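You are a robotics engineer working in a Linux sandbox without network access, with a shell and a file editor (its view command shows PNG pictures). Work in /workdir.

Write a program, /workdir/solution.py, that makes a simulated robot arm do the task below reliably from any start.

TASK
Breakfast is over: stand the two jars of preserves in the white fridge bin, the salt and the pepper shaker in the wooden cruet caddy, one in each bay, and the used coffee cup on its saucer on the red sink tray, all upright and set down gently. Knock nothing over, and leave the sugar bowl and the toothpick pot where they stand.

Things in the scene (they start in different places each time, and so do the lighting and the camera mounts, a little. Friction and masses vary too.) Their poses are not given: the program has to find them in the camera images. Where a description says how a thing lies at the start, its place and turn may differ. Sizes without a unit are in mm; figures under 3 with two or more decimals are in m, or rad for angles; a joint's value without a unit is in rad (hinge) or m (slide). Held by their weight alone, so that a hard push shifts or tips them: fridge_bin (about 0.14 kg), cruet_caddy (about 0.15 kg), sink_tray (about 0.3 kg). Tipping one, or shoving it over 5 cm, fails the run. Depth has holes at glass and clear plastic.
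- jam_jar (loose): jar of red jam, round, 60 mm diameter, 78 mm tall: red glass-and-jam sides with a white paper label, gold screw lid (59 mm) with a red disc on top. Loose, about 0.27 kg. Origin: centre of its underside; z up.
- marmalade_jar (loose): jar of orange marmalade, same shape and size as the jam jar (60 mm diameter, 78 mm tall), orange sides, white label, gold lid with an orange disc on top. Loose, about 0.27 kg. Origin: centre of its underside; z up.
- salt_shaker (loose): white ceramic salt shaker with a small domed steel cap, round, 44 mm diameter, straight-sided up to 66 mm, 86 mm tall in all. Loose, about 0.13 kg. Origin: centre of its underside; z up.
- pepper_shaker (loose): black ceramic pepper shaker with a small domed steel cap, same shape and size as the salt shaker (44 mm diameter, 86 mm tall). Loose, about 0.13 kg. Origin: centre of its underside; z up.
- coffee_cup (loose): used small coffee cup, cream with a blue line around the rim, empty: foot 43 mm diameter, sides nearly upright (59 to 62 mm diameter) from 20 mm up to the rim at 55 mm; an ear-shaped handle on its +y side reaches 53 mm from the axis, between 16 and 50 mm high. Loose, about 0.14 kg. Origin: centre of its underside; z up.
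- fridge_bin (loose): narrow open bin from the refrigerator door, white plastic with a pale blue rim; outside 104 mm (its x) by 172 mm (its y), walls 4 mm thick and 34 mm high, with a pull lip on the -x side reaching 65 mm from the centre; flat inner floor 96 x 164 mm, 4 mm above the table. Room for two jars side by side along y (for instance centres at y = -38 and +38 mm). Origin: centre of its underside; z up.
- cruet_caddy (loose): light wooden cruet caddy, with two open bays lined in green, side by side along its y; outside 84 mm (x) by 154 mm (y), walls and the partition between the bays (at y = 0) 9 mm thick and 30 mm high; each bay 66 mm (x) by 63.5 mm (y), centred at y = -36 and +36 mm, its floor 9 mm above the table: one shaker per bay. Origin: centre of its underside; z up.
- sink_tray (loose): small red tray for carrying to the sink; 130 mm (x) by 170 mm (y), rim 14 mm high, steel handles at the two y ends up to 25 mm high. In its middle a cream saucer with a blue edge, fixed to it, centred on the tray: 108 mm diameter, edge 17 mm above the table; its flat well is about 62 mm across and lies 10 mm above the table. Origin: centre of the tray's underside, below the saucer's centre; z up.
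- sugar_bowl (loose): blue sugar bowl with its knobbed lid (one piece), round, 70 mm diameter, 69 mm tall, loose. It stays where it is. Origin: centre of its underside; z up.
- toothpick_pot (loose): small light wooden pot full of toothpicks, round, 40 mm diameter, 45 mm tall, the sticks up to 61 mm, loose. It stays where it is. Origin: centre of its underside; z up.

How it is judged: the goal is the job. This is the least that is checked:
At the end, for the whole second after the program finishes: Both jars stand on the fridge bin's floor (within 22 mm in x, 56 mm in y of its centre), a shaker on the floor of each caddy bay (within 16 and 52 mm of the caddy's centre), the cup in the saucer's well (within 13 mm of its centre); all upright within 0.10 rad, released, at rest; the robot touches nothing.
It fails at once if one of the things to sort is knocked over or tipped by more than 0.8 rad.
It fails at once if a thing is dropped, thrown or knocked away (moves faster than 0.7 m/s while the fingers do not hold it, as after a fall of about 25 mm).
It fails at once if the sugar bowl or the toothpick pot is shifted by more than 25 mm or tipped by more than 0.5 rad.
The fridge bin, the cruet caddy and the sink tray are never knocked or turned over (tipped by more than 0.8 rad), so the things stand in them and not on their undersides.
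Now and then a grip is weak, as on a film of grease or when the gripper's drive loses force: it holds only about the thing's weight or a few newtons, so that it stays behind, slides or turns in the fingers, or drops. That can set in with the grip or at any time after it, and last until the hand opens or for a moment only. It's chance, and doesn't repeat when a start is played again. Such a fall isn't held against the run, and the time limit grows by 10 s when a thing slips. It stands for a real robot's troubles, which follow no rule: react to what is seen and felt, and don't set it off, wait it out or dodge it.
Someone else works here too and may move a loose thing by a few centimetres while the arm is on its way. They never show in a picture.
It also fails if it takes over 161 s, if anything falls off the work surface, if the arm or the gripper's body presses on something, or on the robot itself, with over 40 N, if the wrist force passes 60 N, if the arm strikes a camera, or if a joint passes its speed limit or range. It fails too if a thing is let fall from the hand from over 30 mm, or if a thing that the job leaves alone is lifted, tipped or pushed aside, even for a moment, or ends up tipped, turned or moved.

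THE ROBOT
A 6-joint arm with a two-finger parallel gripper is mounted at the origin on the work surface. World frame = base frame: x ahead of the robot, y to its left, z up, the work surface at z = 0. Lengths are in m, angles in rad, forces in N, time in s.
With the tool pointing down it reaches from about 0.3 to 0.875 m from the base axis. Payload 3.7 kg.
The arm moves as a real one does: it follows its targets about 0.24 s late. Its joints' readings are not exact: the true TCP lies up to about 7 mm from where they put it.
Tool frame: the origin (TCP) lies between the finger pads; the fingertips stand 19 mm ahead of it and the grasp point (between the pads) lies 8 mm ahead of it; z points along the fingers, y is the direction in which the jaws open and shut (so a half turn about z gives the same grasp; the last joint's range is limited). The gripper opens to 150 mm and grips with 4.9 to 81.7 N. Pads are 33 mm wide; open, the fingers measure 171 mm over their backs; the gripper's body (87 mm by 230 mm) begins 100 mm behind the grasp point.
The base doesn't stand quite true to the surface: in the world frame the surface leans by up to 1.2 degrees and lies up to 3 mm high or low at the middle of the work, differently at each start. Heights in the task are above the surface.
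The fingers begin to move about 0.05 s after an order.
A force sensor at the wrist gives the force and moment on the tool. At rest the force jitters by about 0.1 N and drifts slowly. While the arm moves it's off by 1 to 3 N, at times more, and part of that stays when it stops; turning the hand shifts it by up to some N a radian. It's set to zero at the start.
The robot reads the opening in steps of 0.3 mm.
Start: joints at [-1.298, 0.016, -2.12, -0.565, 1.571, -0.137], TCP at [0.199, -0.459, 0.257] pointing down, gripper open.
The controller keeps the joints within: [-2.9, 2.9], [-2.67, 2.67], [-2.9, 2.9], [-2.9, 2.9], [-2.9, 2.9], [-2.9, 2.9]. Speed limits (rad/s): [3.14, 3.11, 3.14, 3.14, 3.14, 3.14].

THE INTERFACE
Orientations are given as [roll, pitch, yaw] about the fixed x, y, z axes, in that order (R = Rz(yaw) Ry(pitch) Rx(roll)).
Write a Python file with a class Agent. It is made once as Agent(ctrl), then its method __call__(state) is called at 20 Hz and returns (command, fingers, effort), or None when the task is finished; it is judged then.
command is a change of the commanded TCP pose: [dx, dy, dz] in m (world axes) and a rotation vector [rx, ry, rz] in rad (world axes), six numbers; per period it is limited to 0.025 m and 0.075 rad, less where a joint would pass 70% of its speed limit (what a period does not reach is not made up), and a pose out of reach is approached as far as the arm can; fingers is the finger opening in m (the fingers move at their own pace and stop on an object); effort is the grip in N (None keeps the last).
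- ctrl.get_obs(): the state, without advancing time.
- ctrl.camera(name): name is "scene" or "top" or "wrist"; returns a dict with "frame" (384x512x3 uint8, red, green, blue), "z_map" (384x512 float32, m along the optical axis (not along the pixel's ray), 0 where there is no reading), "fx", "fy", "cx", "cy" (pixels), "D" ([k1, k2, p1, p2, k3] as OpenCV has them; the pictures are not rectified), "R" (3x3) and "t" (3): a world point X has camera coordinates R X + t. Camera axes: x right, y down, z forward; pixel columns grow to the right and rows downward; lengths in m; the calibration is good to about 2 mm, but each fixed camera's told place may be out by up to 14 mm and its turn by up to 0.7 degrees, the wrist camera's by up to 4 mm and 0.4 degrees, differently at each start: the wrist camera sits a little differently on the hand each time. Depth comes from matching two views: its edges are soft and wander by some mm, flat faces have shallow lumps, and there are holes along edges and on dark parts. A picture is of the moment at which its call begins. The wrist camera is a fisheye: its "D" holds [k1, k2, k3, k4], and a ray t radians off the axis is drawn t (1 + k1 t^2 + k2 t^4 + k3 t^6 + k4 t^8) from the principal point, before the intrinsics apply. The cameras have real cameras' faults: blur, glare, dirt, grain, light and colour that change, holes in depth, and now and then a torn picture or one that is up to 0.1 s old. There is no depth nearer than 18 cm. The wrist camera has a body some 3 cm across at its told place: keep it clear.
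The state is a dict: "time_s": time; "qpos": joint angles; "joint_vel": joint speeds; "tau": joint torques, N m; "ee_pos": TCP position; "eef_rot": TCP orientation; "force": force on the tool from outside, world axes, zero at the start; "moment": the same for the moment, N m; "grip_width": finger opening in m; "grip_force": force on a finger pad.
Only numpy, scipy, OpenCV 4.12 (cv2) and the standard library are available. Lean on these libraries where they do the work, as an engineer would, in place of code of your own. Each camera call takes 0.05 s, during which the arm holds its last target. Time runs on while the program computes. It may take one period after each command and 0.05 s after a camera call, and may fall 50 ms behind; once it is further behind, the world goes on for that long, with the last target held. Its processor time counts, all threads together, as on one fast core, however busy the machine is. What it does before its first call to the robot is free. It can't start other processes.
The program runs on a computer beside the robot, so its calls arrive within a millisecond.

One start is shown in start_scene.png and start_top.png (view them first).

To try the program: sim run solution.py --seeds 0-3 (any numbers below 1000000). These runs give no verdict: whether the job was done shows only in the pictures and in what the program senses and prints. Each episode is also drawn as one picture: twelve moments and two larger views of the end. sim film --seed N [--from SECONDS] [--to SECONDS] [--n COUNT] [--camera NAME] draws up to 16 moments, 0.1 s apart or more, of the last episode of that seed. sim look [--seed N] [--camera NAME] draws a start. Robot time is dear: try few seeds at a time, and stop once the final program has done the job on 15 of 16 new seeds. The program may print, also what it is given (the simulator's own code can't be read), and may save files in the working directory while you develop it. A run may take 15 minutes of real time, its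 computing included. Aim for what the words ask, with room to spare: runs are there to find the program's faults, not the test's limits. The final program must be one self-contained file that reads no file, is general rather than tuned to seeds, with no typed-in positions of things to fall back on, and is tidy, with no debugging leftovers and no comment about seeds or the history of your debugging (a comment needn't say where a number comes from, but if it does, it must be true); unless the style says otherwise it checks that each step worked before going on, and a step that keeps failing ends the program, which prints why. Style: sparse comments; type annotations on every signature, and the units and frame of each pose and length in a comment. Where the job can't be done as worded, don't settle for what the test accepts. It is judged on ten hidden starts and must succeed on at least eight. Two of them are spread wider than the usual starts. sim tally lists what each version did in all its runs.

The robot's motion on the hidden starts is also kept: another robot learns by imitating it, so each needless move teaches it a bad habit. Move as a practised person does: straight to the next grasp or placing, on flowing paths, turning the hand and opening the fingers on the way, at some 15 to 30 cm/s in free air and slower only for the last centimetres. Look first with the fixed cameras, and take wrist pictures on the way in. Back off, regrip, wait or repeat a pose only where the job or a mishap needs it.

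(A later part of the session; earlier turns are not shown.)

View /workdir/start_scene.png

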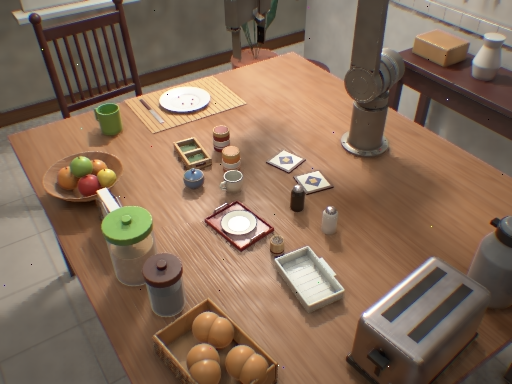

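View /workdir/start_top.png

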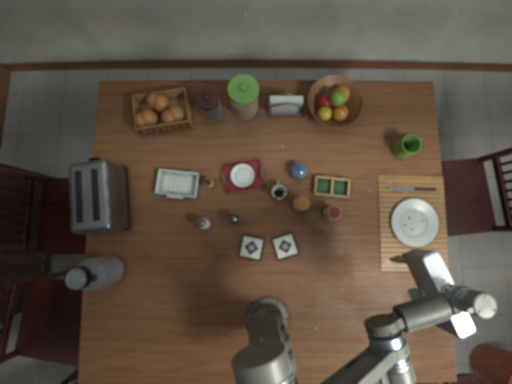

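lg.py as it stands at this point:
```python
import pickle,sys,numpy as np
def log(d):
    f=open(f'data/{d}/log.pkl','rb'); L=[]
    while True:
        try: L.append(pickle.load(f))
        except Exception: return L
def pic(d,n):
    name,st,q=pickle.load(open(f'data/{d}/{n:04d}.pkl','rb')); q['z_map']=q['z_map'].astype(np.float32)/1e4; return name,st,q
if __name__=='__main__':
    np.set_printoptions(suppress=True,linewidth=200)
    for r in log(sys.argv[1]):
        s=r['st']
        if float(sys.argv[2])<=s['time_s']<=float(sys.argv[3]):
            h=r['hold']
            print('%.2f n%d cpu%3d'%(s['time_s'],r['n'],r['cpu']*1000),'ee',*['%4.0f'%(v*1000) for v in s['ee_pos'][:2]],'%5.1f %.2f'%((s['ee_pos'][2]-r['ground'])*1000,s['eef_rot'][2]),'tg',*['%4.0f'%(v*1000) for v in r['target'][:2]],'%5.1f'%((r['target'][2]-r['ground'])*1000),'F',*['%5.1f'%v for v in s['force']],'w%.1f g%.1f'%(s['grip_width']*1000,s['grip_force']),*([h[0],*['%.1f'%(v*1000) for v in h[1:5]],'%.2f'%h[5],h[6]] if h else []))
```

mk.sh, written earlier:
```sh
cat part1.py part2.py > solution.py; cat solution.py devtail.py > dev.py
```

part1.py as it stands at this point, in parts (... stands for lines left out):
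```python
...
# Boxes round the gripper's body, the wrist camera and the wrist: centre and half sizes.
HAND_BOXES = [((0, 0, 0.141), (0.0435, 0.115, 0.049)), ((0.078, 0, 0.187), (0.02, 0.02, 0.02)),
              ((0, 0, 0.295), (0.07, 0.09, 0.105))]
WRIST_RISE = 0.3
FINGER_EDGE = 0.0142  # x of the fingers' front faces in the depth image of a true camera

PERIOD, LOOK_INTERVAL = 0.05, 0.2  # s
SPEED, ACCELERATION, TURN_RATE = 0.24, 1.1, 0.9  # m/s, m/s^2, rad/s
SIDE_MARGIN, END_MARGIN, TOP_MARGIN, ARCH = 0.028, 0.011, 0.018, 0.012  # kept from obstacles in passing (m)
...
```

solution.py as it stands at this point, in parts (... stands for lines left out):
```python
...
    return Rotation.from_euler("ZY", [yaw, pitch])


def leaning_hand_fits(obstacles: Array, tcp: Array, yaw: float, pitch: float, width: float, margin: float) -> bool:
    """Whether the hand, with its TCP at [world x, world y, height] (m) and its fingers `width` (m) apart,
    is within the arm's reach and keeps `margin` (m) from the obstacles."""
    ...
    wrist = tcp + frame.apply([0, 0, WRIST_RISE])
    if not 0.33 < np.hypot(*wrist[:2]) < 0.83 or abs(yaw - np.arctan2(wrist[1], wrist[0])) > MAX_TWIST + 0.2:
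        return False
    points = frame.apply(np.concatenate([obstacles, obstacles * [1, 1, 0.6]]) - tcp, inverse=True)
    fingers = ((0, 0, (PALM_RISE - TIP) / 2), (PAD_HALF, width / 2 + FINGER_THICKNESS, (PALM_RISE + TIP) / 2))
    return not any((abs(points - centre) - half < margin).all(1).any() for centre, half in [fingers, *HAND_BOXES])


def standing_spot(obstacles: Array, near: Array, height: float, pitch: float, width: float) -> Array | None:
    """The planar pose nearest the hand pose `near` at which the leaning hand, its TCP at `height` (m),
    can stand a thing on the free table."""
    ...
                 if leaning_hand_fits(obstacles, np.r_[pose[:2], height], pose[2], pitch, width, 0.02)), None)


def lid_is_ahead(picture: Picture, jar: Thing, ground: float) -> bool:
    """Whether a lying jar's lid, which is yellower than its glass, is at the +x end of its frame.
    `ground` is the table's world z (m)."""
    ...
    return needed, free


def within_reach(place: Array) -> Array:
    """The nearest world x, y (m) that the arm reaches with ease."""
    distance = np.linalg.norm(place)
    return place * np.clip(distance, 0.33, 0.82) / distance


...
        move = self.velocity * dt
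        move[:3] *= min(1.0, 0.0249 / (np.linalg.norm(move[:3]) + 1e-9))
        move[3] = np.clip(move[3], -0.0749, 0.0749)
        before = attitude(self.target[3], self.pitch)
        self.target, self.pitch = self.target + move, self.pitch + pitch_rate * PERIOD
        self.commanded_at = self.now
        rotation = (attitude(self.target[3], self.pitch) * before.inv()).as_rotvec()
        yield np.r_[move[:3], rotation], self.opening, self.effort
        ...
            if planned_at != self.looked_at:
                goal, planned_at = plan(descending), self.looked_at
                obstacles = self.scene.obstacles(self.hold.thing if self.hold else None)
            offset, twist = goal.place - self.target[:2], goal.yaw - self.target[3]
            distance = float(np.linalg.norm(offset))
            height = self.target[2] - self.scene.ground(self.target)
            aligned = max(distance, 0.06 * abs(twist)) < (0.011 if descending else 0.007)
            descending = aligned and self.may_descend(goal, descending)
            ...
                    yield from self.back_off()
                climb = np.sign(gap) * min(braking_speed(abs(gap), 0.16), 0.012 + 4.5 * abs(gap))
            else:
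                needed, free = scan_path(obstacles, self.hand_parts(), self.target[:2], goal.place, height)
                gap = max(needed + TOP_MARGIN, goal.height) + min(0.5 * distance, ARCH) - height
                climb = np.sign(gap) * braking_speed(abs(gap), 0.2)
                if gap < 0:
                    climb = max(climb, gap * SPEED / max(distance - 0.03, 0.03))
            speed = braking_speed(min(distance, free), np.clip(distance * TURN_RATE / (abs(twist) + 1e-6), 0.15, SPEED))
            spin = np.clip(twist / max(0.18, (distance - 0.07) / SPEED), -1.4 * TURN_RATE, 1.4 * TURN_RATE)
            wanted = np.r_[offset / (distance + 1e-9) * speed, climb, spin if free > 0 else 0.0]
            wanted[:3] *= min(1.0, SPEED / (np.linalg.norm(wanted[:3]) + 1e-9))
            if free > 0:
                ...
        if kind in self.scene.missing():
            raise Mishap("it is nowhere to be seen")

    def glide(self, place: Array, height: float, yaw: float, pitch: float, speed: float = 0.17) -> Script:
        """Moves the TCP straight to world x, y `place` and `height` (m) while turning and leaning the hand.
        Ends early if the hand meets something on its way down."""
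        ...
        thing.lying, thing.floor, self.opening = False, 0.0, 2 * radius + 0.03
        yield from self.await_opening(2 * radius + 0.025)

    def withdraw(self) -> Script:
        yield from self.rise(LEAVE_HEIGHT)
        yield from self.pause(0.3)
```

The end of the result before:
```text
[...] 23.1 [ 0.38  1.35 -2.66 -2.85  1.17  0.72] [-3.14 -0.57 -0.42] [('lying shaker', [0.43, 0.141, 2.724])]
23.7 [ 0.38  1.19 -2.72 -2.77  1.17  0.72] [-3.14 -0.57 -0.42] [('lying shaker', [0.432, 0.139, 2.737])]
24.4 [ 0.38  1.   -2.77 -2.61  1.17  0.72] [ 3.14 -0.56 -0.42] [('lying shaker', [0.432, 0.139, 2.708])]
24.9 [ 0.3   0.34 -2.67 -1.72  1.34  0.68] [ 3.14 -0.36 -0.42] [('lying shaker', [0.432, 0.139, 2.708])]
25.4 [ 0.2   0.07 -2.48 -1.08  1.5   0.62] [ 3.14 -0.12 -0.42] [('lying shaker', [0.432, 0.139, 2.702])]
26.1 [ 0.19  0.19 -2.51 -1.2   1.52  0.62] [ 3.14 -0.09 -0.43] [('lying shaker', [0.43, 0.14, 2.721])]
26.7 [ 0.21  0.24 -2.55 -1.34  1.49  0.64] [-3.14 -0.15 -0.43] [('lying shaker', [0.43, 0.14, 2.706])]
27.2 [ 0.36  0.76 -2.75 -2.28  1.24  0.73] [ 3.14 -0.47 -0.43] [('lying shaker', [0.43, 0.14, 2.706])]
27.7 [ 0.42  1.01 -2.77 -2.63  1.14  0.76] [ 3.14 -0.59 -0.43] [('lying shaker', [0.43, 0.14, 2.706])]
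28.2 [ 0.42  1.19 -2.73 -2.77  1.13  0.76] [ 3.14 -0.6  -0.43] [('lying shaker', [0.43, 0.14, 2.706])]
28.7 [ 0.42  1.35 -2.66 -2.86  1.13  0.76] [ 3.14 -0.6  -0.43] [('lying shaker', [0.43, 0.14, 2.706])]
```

```bash
cd /workdir; cat > kin.py <<'E'
from lg import *
import glob,os
from scipy.spatial.transform import Rotation as Ro
from scipy.optimize import least_squares
S=[r['st'] for d in ('r183424','r439218','r356496','r298727') for r in log(d)[::3]]
Q=np.array([s['qpos'] for s in S]); P=np.array([s['ee_pos'] for s in S]); R=Ro.from_euler('xyz',[s['eef_rot'] for s in S]).as_matrix()
B=-R[:,:,2]
er=np.c_[np.cos(Q[:,0]),np.sin(Q[:,0]),0*Q[:,0]]; et=np.c_[-er[:,1],er[:,0],0*Q[:,0]]; ez=np.array([0,0,1.])+0*er
def dirs(a): return er*np.sin(a)[:,None]+ez*np.cos(a)[:,None]
a2=Q[:,1]; a3=a2-Q[:,2]; a4=a3+Q[:,3]
cols=[ez,et,er,dirs(a2),dirs(a2+np.pi/2),dirs(a3),dirs(a3+np.pi/2),dirs(a4),dirs(a4+np.pi/2),-B,R[:,:,0],R[:,:,1]]
A=np.stack([c.ravel() for c in cols],1); x=np.linalg.lstsq(A,P.ravel(),rcond=None)[0]; print(x.round(4),abs(A@x-P.ravel()).max())
print('B.a4',abs((B*dirs(a4)).sum(1)).max(),'q5',abs((B*et).sum(1)-np.cos(Q[:,4])).max(),abs((B*et).sum(1)+np.cos(Q[:,4])).max())
X=R[:,:,0]; n=dirs(a4); m=np.cross(B,n); print('q6',abs(np.arctan2(-(X*m).sum(1),(X*n).sum(1))-Q[:,5]).max())
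for d in sorted(glob.glob('data/r*'),key=os.path.getmtime):
    L=log(d[5:]); o=[]
    for a,b in zip(L,L[1:]):
        if b['hold'] and not a['hold']:
            s=a['st']; o.append(np.r_[(s['ee_pos']-a['target'][:3])*1000,((s['eef_rot']-[np.pi,0,a['target'][3]]+np.pi)%(2*np.pi)-np.pi)*1000])
    print(d,abs(np.array(o)).max(0).round(1))
E
python3 kin.py
```

View /workdir/pics/part_2_5.png

```text
[ 0.2746  0.0682  0.      0.4156 -0.      0.3268 -0.      0.2126  0.
  0.2578  0.      0.    ] 8.326672684688674e-16
B.a4 9.572149930331397e-16 q5 6.003295191688018e-16 1.6902216569555608
q6 8.881784197001252e-16
data/r799115 [0.6 0.4 1.1 1.4 1.7 0.5]
data/r415481 [0.6 0.8 1.5 1.  1.7 0.1]
data/r574437 [0.6 0.7 1.6 1.6 1.7 0.4]
data/r364406 [0.6 0.8 1.5 1.6 1.6 0.4]
data/r430907 [1.8 0.8 1.7 1.6 1.4 5. ]
data/r146181 [0.5 0.5 1.1 1.4 1.4 0.1]
data/r409206 [0.7 0.8 1.5 1.5 1.6 0.3]
data/r561961 [0.6 0.6 1.6 1.5 1.6 0.6]
data/r394145 [0.6 0.9 1.9 1.3 1.3 0.3]
data/r663385 [0.7 0.9 1.9 1.2 1.5 0.5]
data/r937698 [0.6 0.7 1.9 1.4 1.7 0.5]
data/r711990 [0.7 0.9 2.  1.5 1.6 0.2]
data/r728472 [0.6 0.9 1.6 1.4 1.6 1.1]
data/r356496 [0.6 0.9 2.1 1.2 1.5 0.6]
data/r298727 [0.7 0.9 2.  1.  1.4 0.5]
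data/r410524 [0.6 0.9 1.9 1.2 1.5 0.2]
data/r80524 [0.5 0.6 1.5 0.9 1.7 0.6]
data/r68225 [0.7 0.8 2.1 1.7 1.5 0.8]
data/r376032 [0.5 0.6 1.8 1.2 1.5 0.6]
data/r183424 [0.5 0.6 1.7 1.1 1.5 0.1]
data/r439218 [0.8 0.8 6.1 1.4 3.5 0.5]
```

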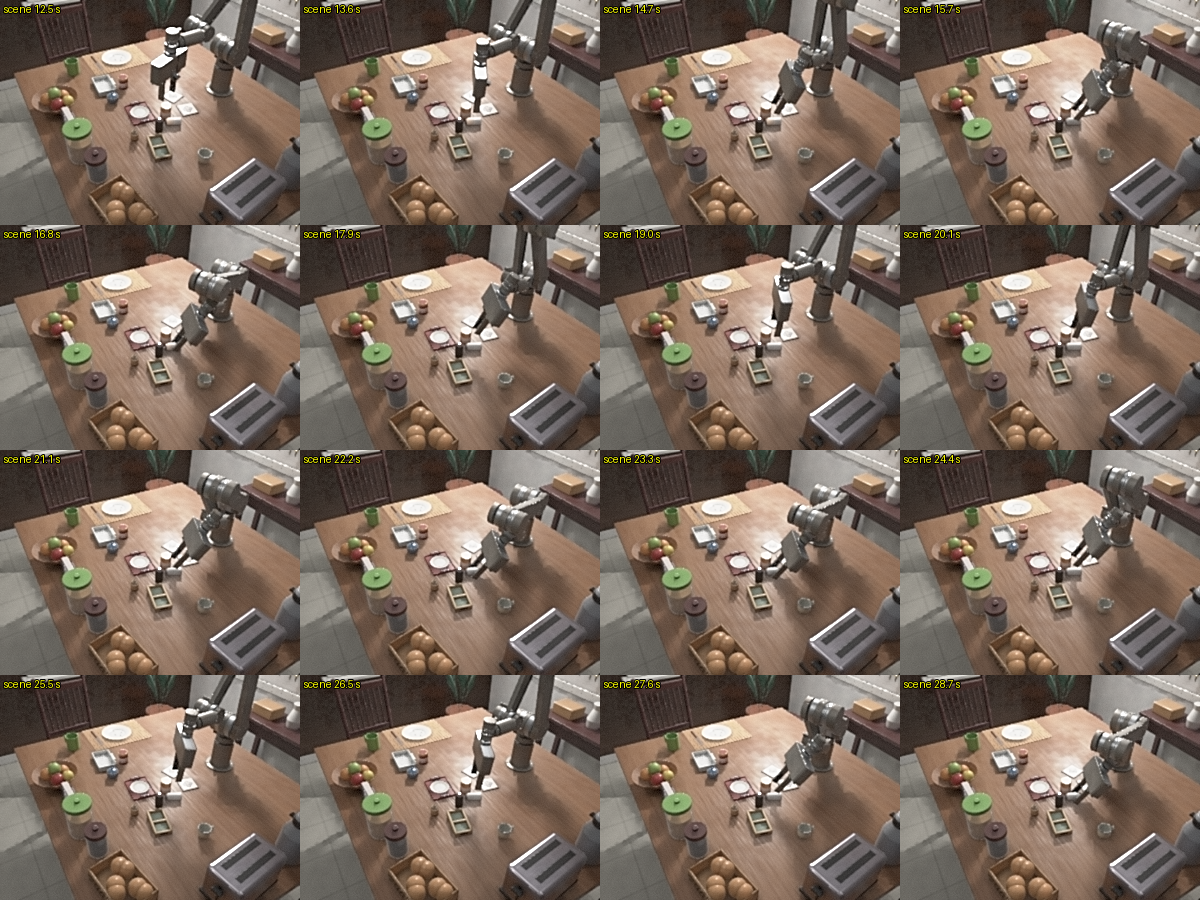

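```bash
cd /workdir; python3 - <<'E'
s=open('part1.py').read()
def rep(a,b,n=1):
    global s
    assert s.count(a)>=1,a
    s=s.replace(a,b)
rep("WRIST_RISE = 0.3\n","")
rep('''PERIOD, LOOK''','''# The arm's links (m), fitted to its joint and TCP readings.
SHOULDER, SIDESTEP, UPPER_ARM, FOREARM, WRIST, TOOL = 0.2746, 0.0682, 0.4156, 0.3268, 0.2126, 0.2578
JOINT_STEP = 0.1  # per period, just under what the controller passes on in full (rad)
BASE_BERTH = 0.41  # paths bend round this circle about the base, within which the arm is folded tight (m)

PERIOD, LOOK''')
open('part1.py','w').write(s)
s=open('part2.py').read()
a=s.index("def leaning_hand_fits"); b=s.index("    points = frame.apply(np.concatenate")
s=s[:a]+'''def joints(pose: Array, pitch: float) -> Array:
    """Joint angles (rad) for a hand pose and lean; the arm is stretched or folded fully where it cannot reach."""
    ahead, _, back = attitude(pose[3], pitch).as_matrix().T
    wrist = pose[:3] + TOOL * back
    base = np.arctan2(wrist[1], wrist[0]) - np.arcsin(SIDESTEP / np.hypot(*wrist[:2]))
    outward, sideways = np.array([np.cos(base), np.sin(base), 0]), np.array([-np.sin(base), np.cos(base), 0])
    link = np.cross(sideways, back)
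    link /= np.linalg.norm(link)
    out, up = (wrist - WRIST * link) @ outward, wrist[2] - WRIST * link[2] - SHOULDER
    bend = np.arccos(np.clip((out ** 2 + up ** 2 - UPPER_ARM ** 2 - FOREARM ** 2) / (2 * UPPER_ARM * FOREARM), -1, 1))
    shoulder = np.arctan2(out, up) - np.arctan2(FOREARM * np.sin(bend), UPPER_ARM + FOREARM * np.cos(bend))
    return np.array([base, shoulder, -bend, np.arctan2(link @ outward, link[2]) - shoulder - bend,
                     np.arccos(back @ sideways), np.arctan2(ahead @ np.cross(link, back), ahead @ link)])


def is_comfortable(pose: Array, pitch: float) -> bool:
    """Whether the arm takes a hand pose and lean without folding onto itself or stretching."""
    q = joints(pose, pitch)
    return -2.72 < q[2] < -0.4 and abs(q[3]) < 2.0 and 0.5 < q[4] < 2.64 and abs(q[5]) < MAX_TWIST + 0.2


def leaning_hand_fits(obstacles: Array, tcp: Array, yaw: float, pitch: float, width: float, margin: float) -> bool:
    """Whether the hand, with its TCP at [world x, world y, height] (m) and its fingers `width` (m) apart,
    is within the arm's reach and keeps `margin` (m) from the obstacles."""
    if not all(is_comfortable(np.r_[tcp[:2], z, yaw], pitch) for z in (tcp[2], VIEW_HEIGHT)):
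        return False
    frame = attitude(yaw, pitch)
'''+s[b:]
a=s.index("def standing_spot"); b=s.index("def lid_is_ahead")
s=s[:a]+'''def leaning_spot(obstacles: Array, start: Array, start_pitch: float, height: float, pitch: float,
                 width: float) -> Array | None:
    """The planar pose over free table, nearest the hand pose `start`, that the hand can get to and come down
    at with this lean, to a TCP `height` (m) and with its fingers `width` (m) apart."""
    spots = np.mgrid[0.34:0.76:0.04, -0.4:0.41:0.04].reshape(2, -1).T
    spots = spots[cKDTree(obstacles[:, :2]).query(spots)[0] > 0.075]
    poses = [np.r_[spot, VIEW_HEIGHT, yaw] for spot in spots for yaw in YAWS[::3]]
    poses.sort(key=lambda pose: np.hypot(*(pose[:2] - start[:2])) + 0.15 * abs(pose[3] - start[3]))
    for pose in poses:
        way = np.linspace(np.r_[start, start_pitch], np.r_[pose, pitch], 5)[1:]
        if (leaning_hand_fits(obstacles, np.r_[pose[:2], height], pose[3], pitch, width, 0.02)
                and all(is_comfortable(point[:4], point[4]) for point in way)):
            return pose[[0, 1, 3]]
    return None


@dataclass
class Righting:
    """How to grip a lying thing and put it down; hand poses with heights for z, leans in rad."""

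    grip: Array
    grip_pitch: float
    opening: float  # m
    release: Array
    release_pitch: float


def plan_righting(obstacles: Array, thing: Thing, heading: float, yaw: float) -> Righting | None:
    """Stands up a thing whose top points along `heading` (rad) with the hand turned to `yaw` (rad).
    Where the hand cannot lean, it only lays the thing where it can."""
    radius, length = np.max(SIDES[thing.kind], 0)
    side, height = np.sign(np.cos(heading - yaw)), radius + 0.010
    for lean, gap, along in itertools.product((0.52, 0.35, 0.0), (0.024, 0.012, 0.006), (0.008, 0.0, -0.008)):
        grip = np.r_[thing.pose[:2] + turn(heading) @ [along, 0.0], thing.floor + height, yaw]
        if leaning_hand_fits(obstacles, grip[:3], yaw, side * lean, 2 * radius + gap, gap / 4):
            end_height, pitch = (length / 2 + along, side * (lean - 1.5)) if lean else (height, side * 0.52)
            spot = leaning_spot(obstacles, np.r_[grip[:2], VIEW_HEIGHT, yaw], side * lean, end_height, pitch, 0.1)
            if spot is not None:
                return Righting(grip, side * lean, 2 * radius + gap, np.insert(spot, 2, end_height), pitch if lean else 0.0)
    return None


'''+s[b:]
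rep('''        before = attitude(self.target[3], self.pitch)
        self.target, self.pitch = self.target + move, self.pitch + pitch_rate * PERIOD
''','''        lean, before = pitch_rate * PERIOD, attitude(self.target[3], self.pitch)
        joint_step = abs(joints(self.target + move, self.pitch + lean) - joints(self.target, self.pitch)).max()
        share = min(1.0, JOINT_STEP / (joint_step + 1e-9))
        move *= share
        self.target, self.pitch = self.target + move, self.pitch + share * lean
''')
rep('''def within_reach(''','''def round_base(start: Array, end: Array) -> Array:
    """The world x, y (m) to head for on the way from start to end: the end, unless the base is in the way."""
    way = end - start
    share = -(start @ way) / (way @ way + 1e-12)
    nearest = start + share * way
    berth = min(BASE_BERTH, np.linalg.norm(start), np.linalg.norm(end))
    if 0 < share < 1 and np.linalg.norm(nearest) < berth - 0.002:
        return nearest * berth / np.linalg.norm(nearest)
    return end


def within_reach(''')
rep("np.clip(distance, 0.33, 0.82)","np.clip(distance, BASE_BERTH, 0.82)")
rep('''                needed, free = scan_path(obstacles, self.hand_parts(), self.target[:2], goal.place, height)
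''','''                needed, free = scan_path(obstacles, self.hand_parts(), self.target[:2], via, height)
                if via is not goal.place:
                    needed = max(needed, scan_path(obstacles, self.hand_parts(), via, goal.place, height)[0])
''')
rep('''            offset, twist = goal.place - self.target[:2], goal.yaw - self.target[3]
            distance = float(np.linalg.norm(offset))
''','''            via = round_base(self.target[:2], goal.place)
            offset, twist = via - self.target[:2], goal.yaw - self.target[3]
            distance = float(np.linalg.norm(goal.place - self.target[:2]))
''')
rep("offset / (distance + 1e-9) * speed","offset / (np.linalg.norm(offset) + 1e-9) * speed")
a=s.index("    def glide("); b=s.index("    def withdraw(")
s=s[:a]+'''    def glide(self, pose: Array, height: float, pitch: float, speed: float = 0.17) -> Script:
        """Moves straight to a hand pose's x, y and yaw at the TCP `height` (m) and lean `pitch` (rad).
        Ends early if the hand meets something on its way down."""
        goal = np.r_[pose[:2], self.scene.ground(pose) + height, pose[3], pitch]
        while True:
            error = goal - np.r_[self.target, self.pitch]
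            distance = max(np.linalg.norm(error[:3]), 0.22 * np.linalg.norm(error[3:]))
            if distance < 0.0008 or (error[2] < -0.8 * distance and self.push > 8.0):
                return
            wanted = error * braking_speed(distance, speed) / distance
            yield from self.step(wanted[:4], look=False, pitch_rate=wanted[4])

    def straighten(self) -> Script:
        yield from self.rise(LEAVE_HEIGHT, stop=False)
        yield from self.glide(self.target, VIEW_HEIGHT, 0.0)

    def stand_up(self, thing: Thing) -> Script:
        """Grips a fallen thing with the hand leaning towards its top, and leans the other way to stand it up."""
        azimuth = np.arctan2(thing.pose[1], thing.pose[0])
        yaw = azimuth + wrap(2 * (thing.pose[2] - azimuth)) / 2
        yield from self.travel(lambda _: Goal(thing.pose[:2], LEAVE_HEIGHT + 0.02, yaw, 0.12, thing))
        yield from self.pause(0.5)
        if not (thing.lying and thing.steady):
            raise Mishap("it does not lie still")
        heading = thing.pose[2]
        if thing.kind == "jar" and not lid_is_ahead(self.ctrl.camera("wrist"), thing, self.scene.ground(thing.pose)):
            heading += np.pi
        plan = plan_righting(self.scene.obstacles(thing), thing, heading, yaw + wrap(2 * (heading - yaw)) / 2)
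        if plan is None:
            if thing in self.postponed:
                raise Failure(f"the {thing.kind} has fallen where the hand has no room to stand it up")
            self.postponed.append(thing)
            raise Mishap("there is no room to stand it up yet")
        self.opening, width = plan.opening, 2 * PROFILES[thing.kind][-1][0]
        yield from self.glide(plan.grip, LEAVE_HEIGHT, plan.grip_pitch)
        yield from self.glide(plan.grip, plan.grip[2], plan.grip_pitch, speed=0.08)
        yield from self.grip(thing, width)
        thing.lose()
        for command in itertools.chain(self.glide(plan.grip, VIEW_HEIGHT - 0.02, plan.grip_pitch),
                                       self.glide(plan.release, VIEW_HEIGHT - 0.02, plan.release_pitch),
                                       self.glide(plan.release, plan.release[2] + 0.007, plan.release_pitch, 0.1)):
            if self.state["grip_width"] < 0.018:
                self.opening = 0.1
                raise Mishap("it slipped out of the fingers")
            thing.pose[:2] = self.hand[:2]
            yield command
        yield from self.touch_down(plan.release[2], weak=False)
        thing.lying, thing.floor, self.opening = plan.release_pitch == 0, 0.0, width + 0.03
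        yield from self.await_opening(width + 0.025)

'''+s[b:]
open('part2.py','w').write(s)
E
sh mk.sh; python3 - <<'E'
from lg import *
from solution import *
e=0
for r in log('r183424')[::7]:
    s=r['st']; 
    if abs(abs(s['eef_rot'][0])-np.pi)<2e-4: e=max(e,abs(joints(np.r_[s['ee_pos'],s['eef_rot'][2]],s['eef_rot'][1])-s['qpos']).max())
print(e)
for r in (0.3,0.33,0.36,0.4,0.5,0.8,0.85): print(r,joints(np.array([r,0,0.05,0]),0).round(2),is_comfortable(np.array([r,0,0.05,0]),0))
E
sim run drop.py --seeds 5,0,7 2>&1 | grep -v "HOLD\|JUMP"
```

```text
0.0004571065766731941
0.3 [-0.23  1.18 -3.14 -2.75  1.57 -0.23] False
0.33 [-0.21  0.68 -2.94 -2.05  1.57 -0.21] False
0.36 [-0.19  0.58 -2.83 -1.83  1.57 -0.19] False
0.4 [-0.17  0.53 -2.7  -1.66  1.57 -0.17] True
0.5 [-0.14  0.55 -2.39 -1.37  1.57 -0.14] True
0.8 [-0.09  0.94 -1.34 -0.71  1.57 -0.09] True
0.85 [-0.08  1.04 -1.1  -0.57  1.57 -0.08] True
seed 5: ran (88.45 s, 0.2 s of it while the program computed)
  peaks (forces smoothed over 0.04 s; joint_speed as a share of its limit): {'wrist_N': 9.62, 'joint_speed': 0.46}
  printed:
    LOG /workdir/data/r944246
    DROP 3.8 jar 0.062 frac 0.30
    4.0 s, jar: the grip is failing
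    4.4 s, jar: it slipped out of the fingers
    4.4 TASK jar look_for
    DROP 8.7 shaker 0.112 frac 0.36
    8.8 s, shaker: the grip is failing
    8.8 TASK shaker set_aside
    9.2 s, shaker: it slipped out of the fingers
    9.2 TASK shaker look_for
    11.1 TASK shaker stand_up
    19.5 TASK shaker look_for
    19.9 TASK shaker stand_up
    30.3 TASK hand straighten
    32.5 TASK shaker look_for
    37.0 rel shaker dz -0.3 push 5.8; DROP 40.7 shaker 0.126 frac 0.58
    40.9 s, shaker: the grip is failing
    41.2 s, shaker: it slipped out of the fingers
    41.2 TASK shaker look_for
    42.1 TASK shaker stand_up
    55.5 TASK hand straighten
    60.0 s, shaker: the shaker is not to be seen where it was
    60.0 TASK shaker look_for
    64.8 s, shaker: the hand struck something on the way down
    69.1 rel shaker dz -0.4 push 4.3; 75.3 rel cup dz -0.1 push 7.3; 81.3 rel jar dz 0.3 push 5.9; 86.2 rel jar dz 0.8 push 4.0; All five things are in their places after 87.2 s.
    END jar [0.0, 38.0] jar [1.0, -38.0] shaker [1.0, -36.0] shaker [0.0, 37.0] cup(UNSEEN) [-1.0, 3.0]
seed 0: ran (75.23 s, 0.18 s of it while the program computed)
  peaks (forces smoothed over 0.04 s; joint_speed as a share of its limit): {'wrist_N': 12.69, 'joint_speed': 0.42}
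  printed:
    LOG /workdir/data/r365871
    DROP 3.9 jar 0.106 frac 0.30
    4.0 s, jar: the grip is failing
    4.5 s, jar: it slipped out of the fingers
    4.5 TASK jar look_for
    9.6 TASK jar stand_up
    21.4 TASK hand straighten
    DROP 26.1 jar 0.062 frac 0.36
    26.2 s, jar: the grip is failing
    26.7 s, jar: it slipped out of the fingers
    26.7 TASK jar look_for
    31.3 rel jar dz 0.9 push 9.0; 34.4 s, shaker: the grip is failing
    34.4 TASK shaker set_aside
    DROP 35.8 shaker 0.099 frac 0.58
    36.0 s, shaker: the grip is failing
    36.0 TASK shaker set_aside
    36.4 s, shaker: it slipped out of the fingers
    36.4 TASK shaker look_for
    36.8 TASK shaker stand_up
    48.8 TASK hand straighten
    50.9 TASK shaker look_for
    55.2 rel shaker dz -0.7 push 6.6; 60.1 rel cup dz -0.3 push 5.6; 66.0 rel shaker dz -0.0 push 4.2; 73.0 rel jar dz 0.5 push 7.1; All five things are in their places after 73.9 s.
    END jar [0.0, 39.0] shaker [-0.0, -35.0] shaker [-1.0, 38.0] cup [0.0, 2.0] jar(UNSEEN) [2.0, -37.0]
seed 7: ran (66.6 s, 0.2 s of it while the program computed)
  peaks (forces smoothed over 0.04 s; joint_speed as a share of its limit): {'wrist_N': 10.49, 'joint_speed': 0.42}
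  printed:
    LOG /workdir/data/r981798
    DROP 4.6 shaker 0.059 frac 0.30
    4.7 s, shaker: the grip is failing
    5.1 s, shaker: it slipped out of the fingers
    5.1 TASK shaker look_for
    6.3 TASK shaker stand_up
    8.1 s, shaker: there is no room to stand it up yet
    DROP 12.5 cup 0.088 frac 0.36
    12.6 s, cup: the grip is failing
    13.1 s, cup: it slipped out of the fingers
    13.1 TASK cup look_for
    13.1 rel cup dz 67.4 push 0.3; 20.4 s, cup: it is nowhere to be seen
    DROP 26.6 shaker 0.110 frac 0.58
    26.8 s, shaker: the grip is failing
    27.1 s, shaker: it slipped out of the fingers
    27.1 TASK shaker look_for
    28.1 TASK shaker stand_up
    30.9 s, shaker: there is no room to stand it up yet
    36.9 rel jar dz 0.8 push 6.9; 42.7 rel jar dz 1.1 push 6.1; 42.9 TASK shaker stand_up
    55.6 TASK hand straighten
    57.7 TASK shaker look_for
    62.0 rel shaker dz -0.1 push 6.2; 62.2 TASK shaker stand_up
    Stopping: the shaker has fallen where the hand has no room to stand it up.
    END jar [1.0, 42.0] jar [-1.0, -35.0] shaker [-1.0, 36.0] lying shaker [55.0, -105.0]
seed 0 drawn, picture: /workdir/pics/film_38_0.png
seed 5 drawn, picture: /workdir/pics/film_38_5.png
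seed 7 drawn, picture: /workdir/pics/film_38_7.png
3 run
```

View /workdir/pics/film_38_7.png

View /workdir/pics/film_38_5.png

```bash
cd /workdir; python3 lg.py r944246 56.5 66 | awk 'NR%3==0' | cut -c1-120;  python3 - <<'E'
from lg import *
n=0
for r in log('r944246'):
    if 56<r['now']<66 and r['n']!=n: n=r['n']; print(round(r['now'],1),n,[(k,p.round(3).tolist(),round(t,1)) for k,p,t,_ in r['things'] if 'shaker' in k])
E
```

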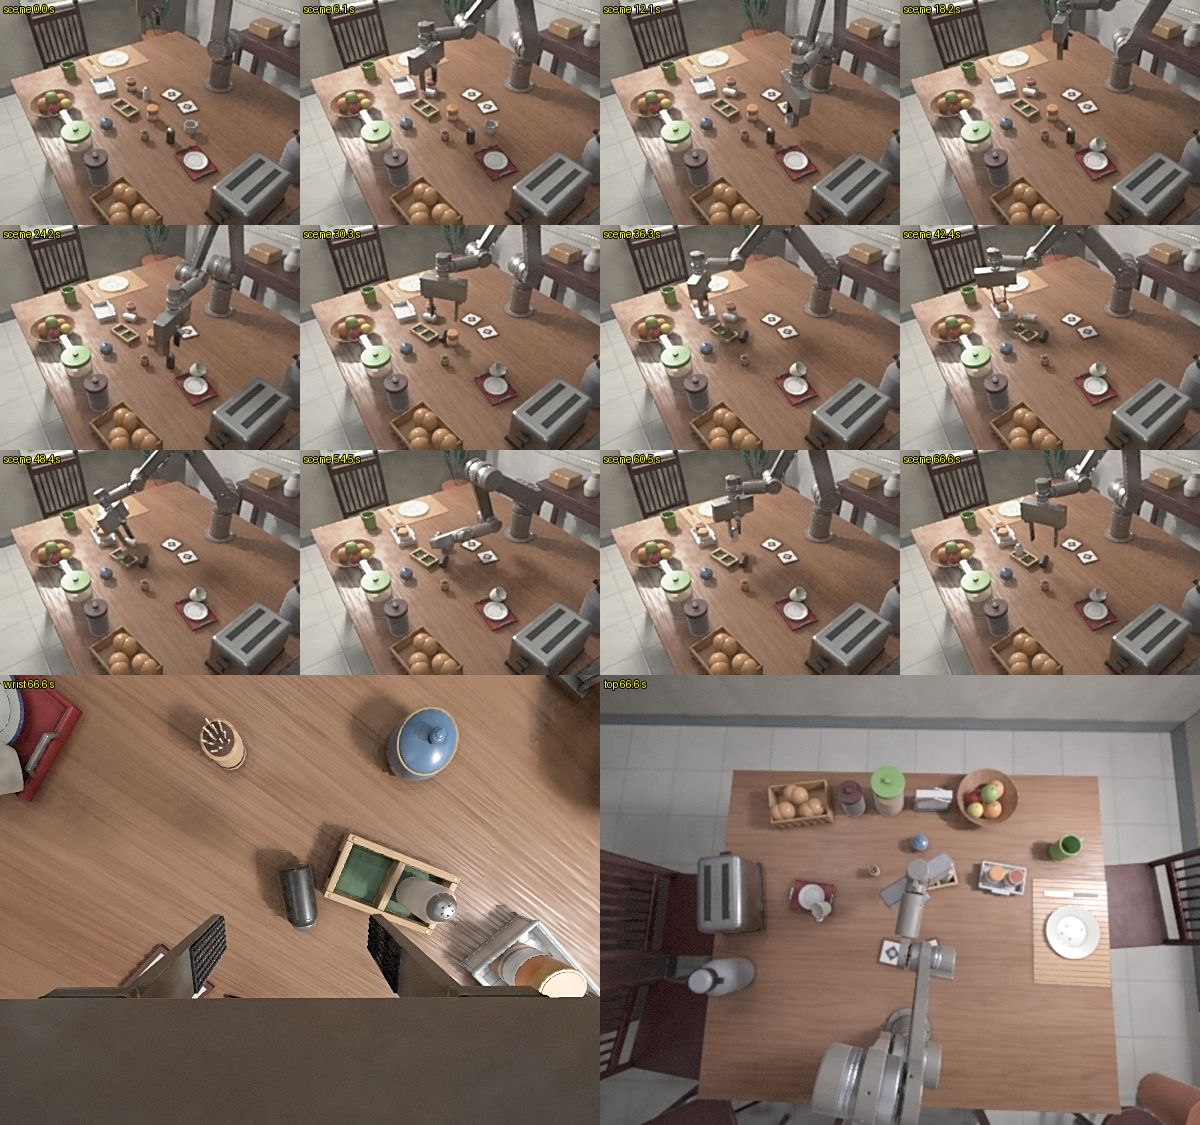

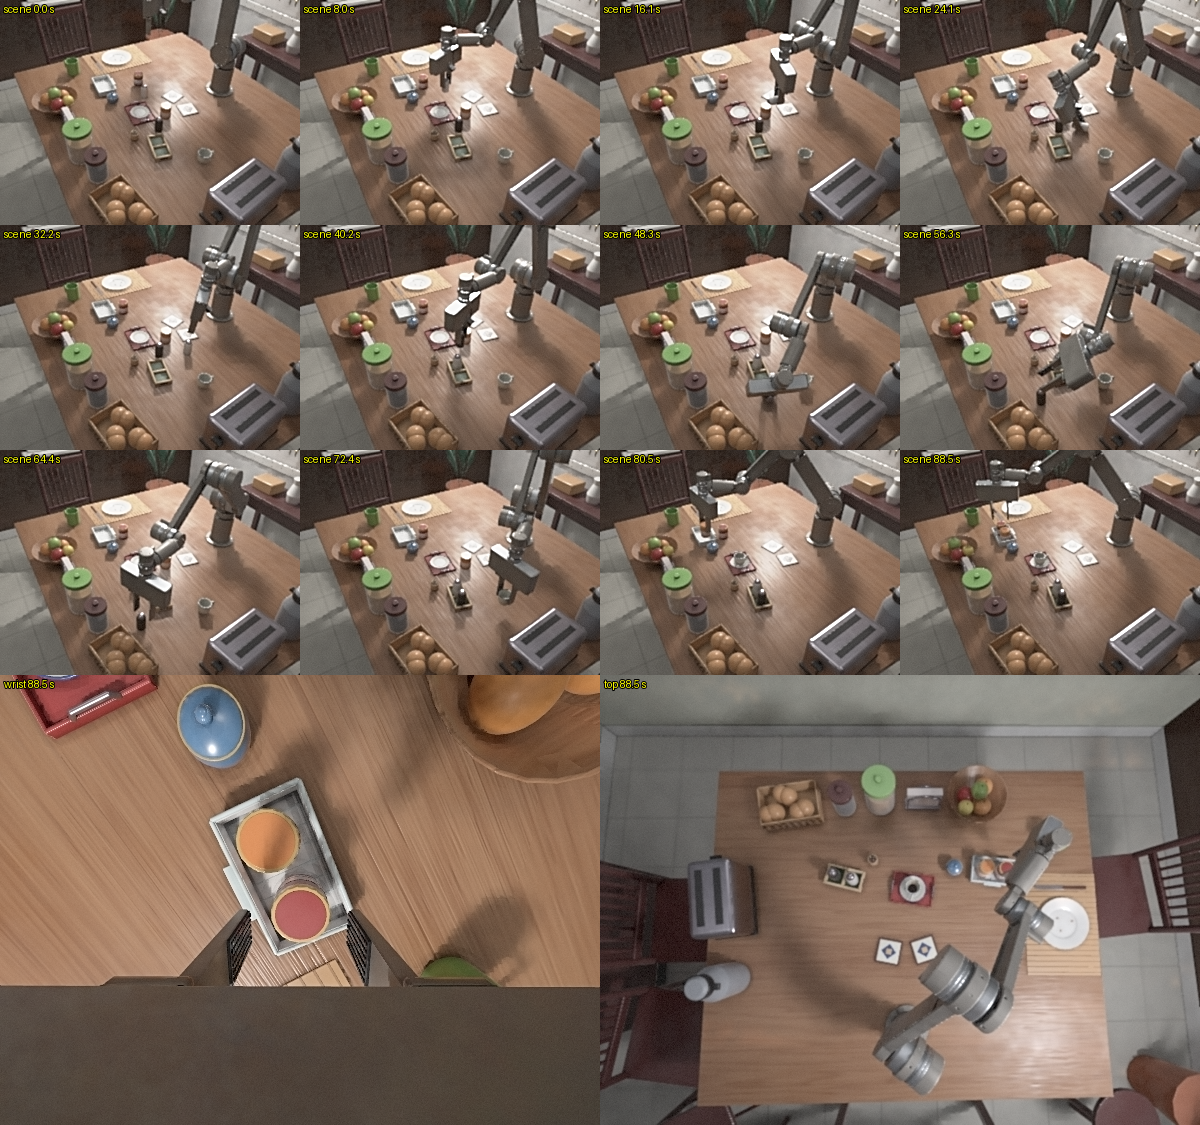

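```text
56.60 n130 cpu  0 ee  742  362 167.6 -0.39 tg  740  360 178.8 F  -1.7   1.3  -0.4 w73.9 g0.0
56.75 n130 cpu  2 ee  741  362 173.1 -0.39 tg  740  360 184.4 F  -1.5   1.2   0.3 w73.9 g0.0
56.90 n130 cpu  1 ee  741  362 178.4 -0.39 tg  740  360 190.0 F  -0.9  -0.1   0.9 w73.9 g0.0
57.05 n130 cpu  0 ee  741  362 183.8 -0.39 tg  740  360 195.6 F  -0.4   0.8  -2.1 w73.9 g0.0
57.20 n130 cpu  0 ee  741  362 189.4 -0.39 tg  740  360 198.6 F  -0.8  -0.9  -0.8 w73.9 g0.0
57.35 n130 cpu  1 ee  741  361 197.2 -0.39 tg  740  360 199.6 F  -0.9  -0.7  -0.3 w73.9 g0.0
57.50 n130 cpu  1 ee  741  361 200.4 -0.39 tg  740  360 199.9 F  -0.2  -0.5   0.2 w73.9 g0.0
57.70 n131 cpu  0 ee  740  361 200.6 -0.39 tg  757  383 189.3 F  -0.8  -0.8   0.1 w63.2 g0.0
57.90 n132 cpu  1 ee  751  373 193.7 -0.32 tg  781  417 172.6 F   0.7  -0.6  -1.2 w56.0 g0.0
58.10 n133 cpu  3 ee  772  402 180.7 -0.20 tg  803  447 159.7 F  -0.4  -0.5   2.0 w56.0 g0.0
58.30 n134 cpu  2 ee  795  433 167.2 -0.10 tg  815  464 152.5 F  -1.0  -1.5   0.2 w56.0 g0.0
58.50 n135 cpu  2 ee  811  455 156.5 -0.05 tg  831  486 146.4 F   0.6   0.8  -1.4 w56.0 g0.0
58.70 n136 cpu  1 ee  820  470 150.4 -0.03 tg  848  510 141.2 F   0.2  -0.0   0.1 w56.0 g0.0
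58.90 n137 cpu  1 ee  819  483 140.7 -0.01 tg  850  513 132.7 F  -0.5  -0.8   0.0 w56.0 g0.0
59.10 n138 cpu  0 ee  819  489 132.8 -0.01 tg  850  513 131.0 F  -0.4  -0.6  -0.2 w56.0 g0.0
59.30 n139 cpu  3 ee  819  490 128.3 -0.01 tg  850  513 130.7 F  -0.7  -1.2  -0.3 w56.0 g0.0
59.50 n140 cpu  3 ee  819  491 127.4 -0.00 tg  850  513 130.6 F  -0.9  -1.1   0.1 w56.0 g0.0
59.70 n141 cpu  2 ee  819  491 127.5 -0.00 tg  850  513 130.6 F  -0.9  -0.9   0.4 w56.0 g0.0
59.90 n142 cpu  0 ee  819  491 127.3 -0.00 tg  850  513 130.6 F  -1.0  -1.1   0.1 w56.0 g0.0
60.10 n143 cpu  0 ee  819  491 128.5 -0.00 tg  850  513 137.7 F  -0.5  -1.2  -0.6 w56.0 g0.0
60.30 n144 cpu  0 ee  819  492 133.7 -0.00 tg  850  513 137.7 F  -0.6  -1.0   0.8 w56.0 g0.0
60.50 n145 cpu  3 ee  819  491 133.9 -0.00 tg  848  512 139.4 F  -1.1  -0.8   0.2 w56.0 g0.0
60.70 n146 cpu  2 ee  818  491 132.5 -0.00 tg  819  505 164.7 F  -0.1  -0.9   0.1 w56.0 g0.0
60.90 n147 cpu  1 ee  806  488 142.6 -0.00 tg  794  498 185.4 F  -0.8  -1.8   0.0 w56.0 g0.0
61.10 n148 cpu  1 ee  784  483 165.1 -0.00 tg  774  493 198.1 F  -1.8  -1.2   1.0 w56.0 g0.0
61.30 n149 cpu  7 ee  762  477 179.6 -0.00 tg  741  483 207.1 F  -0.5  -1.4   0.6 w56.0 g0.0
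61.50 n150 cpu  1 ee  734  469 191.2 0.01 tg  725  456 195.1 F  -2.3  -0.8  -0.0 w70.6 g0.0
61.70 n151 cpu  1 ee  712  451 189.5 0.12 tg  732  420 166.0 F  -2.8  -1.0   1.5 w72.7 g0.0
61.90 n152 cpu  7 ee  709  419 168.4 0.27 tg  740  382 142.6 F   0.8  -1.8  -0.7 w72.7 g0.0
62.10 n153 cpu  1 ee  714  383 143.8 0.35 tg  745  358 130.3 F  -0.1  -2.8  -1.4 w73.0 g0.0
62.30 n154 cpu  0 ee  721  353 127.7 0.38 tg  746  356  99.6 F  -0.3  -0.5  -0.5 w72.7 g0.0
62.50 n155 cpu  0 ee  724  341 103.2 0.39 tg  746  356  70.2 F   0.6  -0.8   0.3 w72.7 g0.0
62.70 n156 cpu  1 ee  723  338  73.2 0.39 tg  746  356  59.7 F   0.0  -1.6  -0.6 w72.7 g0.0
62.90 n157 cpu  1 ee  723  337  55.5 0.39 tg  746  356  57.6 F  -0.5  -2.0   0.2 w72.7 g0.0
63.05 n157 cpu  0 ee  724  337  50.6 0.39 tg  746  356  57.6 F  -0.8  -1.4   0.4 w72.7 g0.0
63.20 n157 cpu  5 ee  724  337  48.7 0.39 tg  746  356  57.6 F  -1.0  -1.2   0.0 w72.7 g0.0
63.35 n157 cpu  0 ee  724  337  48.0 0.39 tg  746  356  57.6 F  -0.9  -1.1   0.0 w72.7 g0.0
63.50 n157 cpu  0 ee  724  337  47.6 0.39 tg  746  356  57.6 F  -0.8  -1.3   0.4 w72.7 g0.0
63.65 n157 cpu  0 ee  724  337  47.4 0.39 tg  746  356  57.6 F  -1.1  -1.4   0.2 w72.7 g0.0
63.80 n157 cpu  1 ee  724  337  47.3 0.39 tg  746  356  57.6 F  -0.8  -1.2   0.2 w72.7 g0.0
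63.95 n157 cpu  1 ee  724  337  47.5 0.39 tg  724  337  50.3 F  -0.8  -1.1   0.2 w72.7 g0.0
64.15 n158 cpu  0 ee  723  337  47.7 0.39 tg  724  337  83.0 F  -0.8  -2.0  -0.3 w72.7 g0.0
64.35 n159 cpu  0 ee  723  337  69.0 0.39 tg  724  337  94.4 F  -0.4  -0.7  -0.6 w72.7 g0.0
64.55 n160 cpu  2 ee  725  337  89.8 0.39 tg  724  337  94.4 F  -0.5  -1.2   1.1 w72.7 g0.0
64.75 n161 cpu  5 ee  724  337  92.6 0.39 tg  724  337  97.1 F  -1.0  -1.2   0.1 w72.7 g0.0
64.95 n162 cpu  1 ee  723  337  94.4 0.39 tg  730  342 127.5 F  -0.9  -1.6  -0.6 w72.7 g0.0
65.15 n163 cpu  1 ee  728  339 115.8 0.41 tg  746  356 129.3 F  -1.6  -2.4   0.3 w73.0 g0.0
65.35 n164 cpu  0 ee  742  350 131.6 0.52 tg  746  356  99.6 F  -0.0  -1.6   0.7 w73.3 g0.0
65.55 n165 cpu  2 ee  747  354 114.8 0.60 tg  746  356  71.9 F  -0.7  -2.2   1.5 w73.3 g0.0
65.75 n166 cpu  2 ee  746  355  85.5 0.64 tg  746  355  60.3 F  -1.7  -0.6  -0.4 w72.7 g0.0
65.95 n167 cpu  0 ee  746  355  66.6 0.65 tg  746  355  58.2 F  -0.4  -1.8   0.0 w72.4 g0.0
56.0 130 [('shaker', [0.582, 0.219, 5.502], 43.8), ('shaker', [0.85, 0.513, 1.178], 55.7)]
57.6 131 [('shaker', [0.584, 0.219, 5.502], 57.6), ('shaker', [0.85, 0.513, 1.178], 55.7)]
57.9 132 [('shaker', [0.584, 0.219, 5.502], 57.6), ('shaker', [0.85, 0.513, 1.178], 55.7)]
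58.0 133 [('shaker', [0.584, 0.219, 5.502], 57.6), ('shaker?', [0.85, 0.513, 1.178], 55.7)]
58.2 134 [('shaker', [0.584, 0.219, 5.502], 57.6), ('shaker?', [0.85, 0.513, 1.178], 55.7)]
58.5 135 [('shaker', [0.584, 0.219, 5.502], 57.6), ('shaker?', [0.85, 0.513, 1.178], 55.7)]
58.6 136 [('shaker', [0.584, 0.219, 5.502], 57.6), ('shaker?', [0.85, 0.513, 1.178], 55.7)]
58.9 137 [('shaker', [0.584, 0.219, 5.502], 57.6), ('shaker?', [0.85, 0.513, 1.178], 55.7)]
59.0 138 [('shaker', [0.584, 0.219, 5.502], 57.6), ('shaker?', [0.85, 0.513, 1.178], 55.7)]
59.2 139 [('shaker', [0.584, 0.219, 5.502], 57.6), ('shaker?', [0.85, 0.513, 1.178], 55.7)]
59.5 140 [('shaker', [0.584, 0.219, 5.502], 57.6), ('shaker?', [0.85, 0.513, 1.178], 55.7)]
59.6 141 [('shaker', [0.584, 0.219, 5.502], 57.6), ('shaker?', [0.85, 0.513, 1.178], 55.7)]
59.9 142 [('shaker', [0.584, 0.219, 5.502], 57.6), ('shaker?', [0.85, 0.513, 1.178], 55.7)]
60.0 143 [('shaker', [0.584, 0.219, 5.502], 57.6), ('shaker?', [0.85, 0.513, 1.178], 55.7)]
60.2 144 [('shaker', [0.584, 0.219, 5.502], 57.6), ('shaker?', [0.85, 0.513, 1.178], 55.7)]
60.5 145 [('shaker', [0.584, 0.219, 5.502], 57.6), ('shaker?', [0.85, 0.513, 1.178], 55.7)]
60.6 146 [('shaker', [0.584, 0.219, 5.502], 57.6), ('shaker?', [0.85, 0.513, 1.178], 55.7)]
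60.9 147 [('shaker', [0.584, 0.219, 5.502], 57.6), ('shaker?', [0.85, 0.513, 1.178], 55.7)]
61.0 148 [('shaker', [0.584, 0.219, 5.502], 57.6), ('shaker?', [0.746, 0.357, 1.178], 61.0)]
61.2 149 [('shaker', [0.584, 0.219, 5.502], 57.6), ('shaker', [0.746, 0.357, 1.178], 61.2)]
61.5 150 [('shaker', [0.584, 0.219, 5.502], 57.6), ('shaker', [0.746, 0.357, 1.178], 61.4)]
61.6 151 [('shaker', [0.584, 0.219, 5.502], 57.6), ('shaker', [0.746, 0.357, 1.178], 61.6)]
61.9 152 [('shaker', [0.584, 0.219, 5.502], 57.6), ('shaker', [0.746, 0.357, 1.178], 61.8)]
62.0 153 [('shaker', [0.584, 0.219, 5.502], 57.6), ('shaker', [0.746, 0.356, 1.178], 62.0)]
62.2 154 [('shaker', [0.584, 0.219, 5.502], 57.6), ('shaker', [0.746, 0.356, 1.178], 62.2)]
62.5 155 [('shaker', [0.584, 0.219, 5.502], 57.6), ('shaker', [0.746, 0.356, 1.178], 62.4)]
62.6 156 [('shaker', [0.584, 0.219, 5.502], 57.6), ('shaker', [0.746, 0.356, 1.178], 62.6)]
62.9 157 [('shaker', [0.584, 0.219, 5.502], 57.6), ('shaker', [0.746, 0.356, 1.178], 62.6)]
64.0 158 [('shaker', [0.584, 0.219, 5.502], 57.6), ('shaker', [0.746, 0.356, 1.178], 62.6)]
64.2 159 [('shaker', [0.584, 0.219, 5.502], 57.6), ('shaker', [0.746, 0.356, 1.178], 62.6)]
64.5 160 [('shaker', [0.584, 0.219, 5.502], 57.6), ('shaker', [0.746, 0.355, 1.178], 64.4)]
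64.7 161 [('shaker', [0.584, 0.219, 5.502], 57.6), ('shaker', [0.746, 0.355, 1.178], 64.6)]
64.8 162 [('shaker', [0.584, 0.219, 5.502], 57.6), ('shaker', [0.746, 0.356, 1.178], 64.8)]
65.0 163 [('shaker', [0.584, 0.219, 5.502], 57.6), ('shaker', [0.746, 0.356, 1.178], 65.0)]
65.2 164 [('shaker', [0.584, 0.219, 5.502], 57.6), ('shaker', [0.746, 0.356, 1.178], 65.2)]
65.5 165 [('shaker', [0.584, 0.219, 5.502], 57.6), ('shaker', [0.746, 0.356, 1.178], 65.4)]
65.7 166 [('shaker', [0.584, 0.219, 5.502], 57.6), ('shaker', [0.746, 0.355, 1.178], 65.6)]
65.8 167 [('shaker', [0.584, 0.219, 5.502], 57.6), ('shaker', [0.746, 0.355, 1.178], 65.8)]
```

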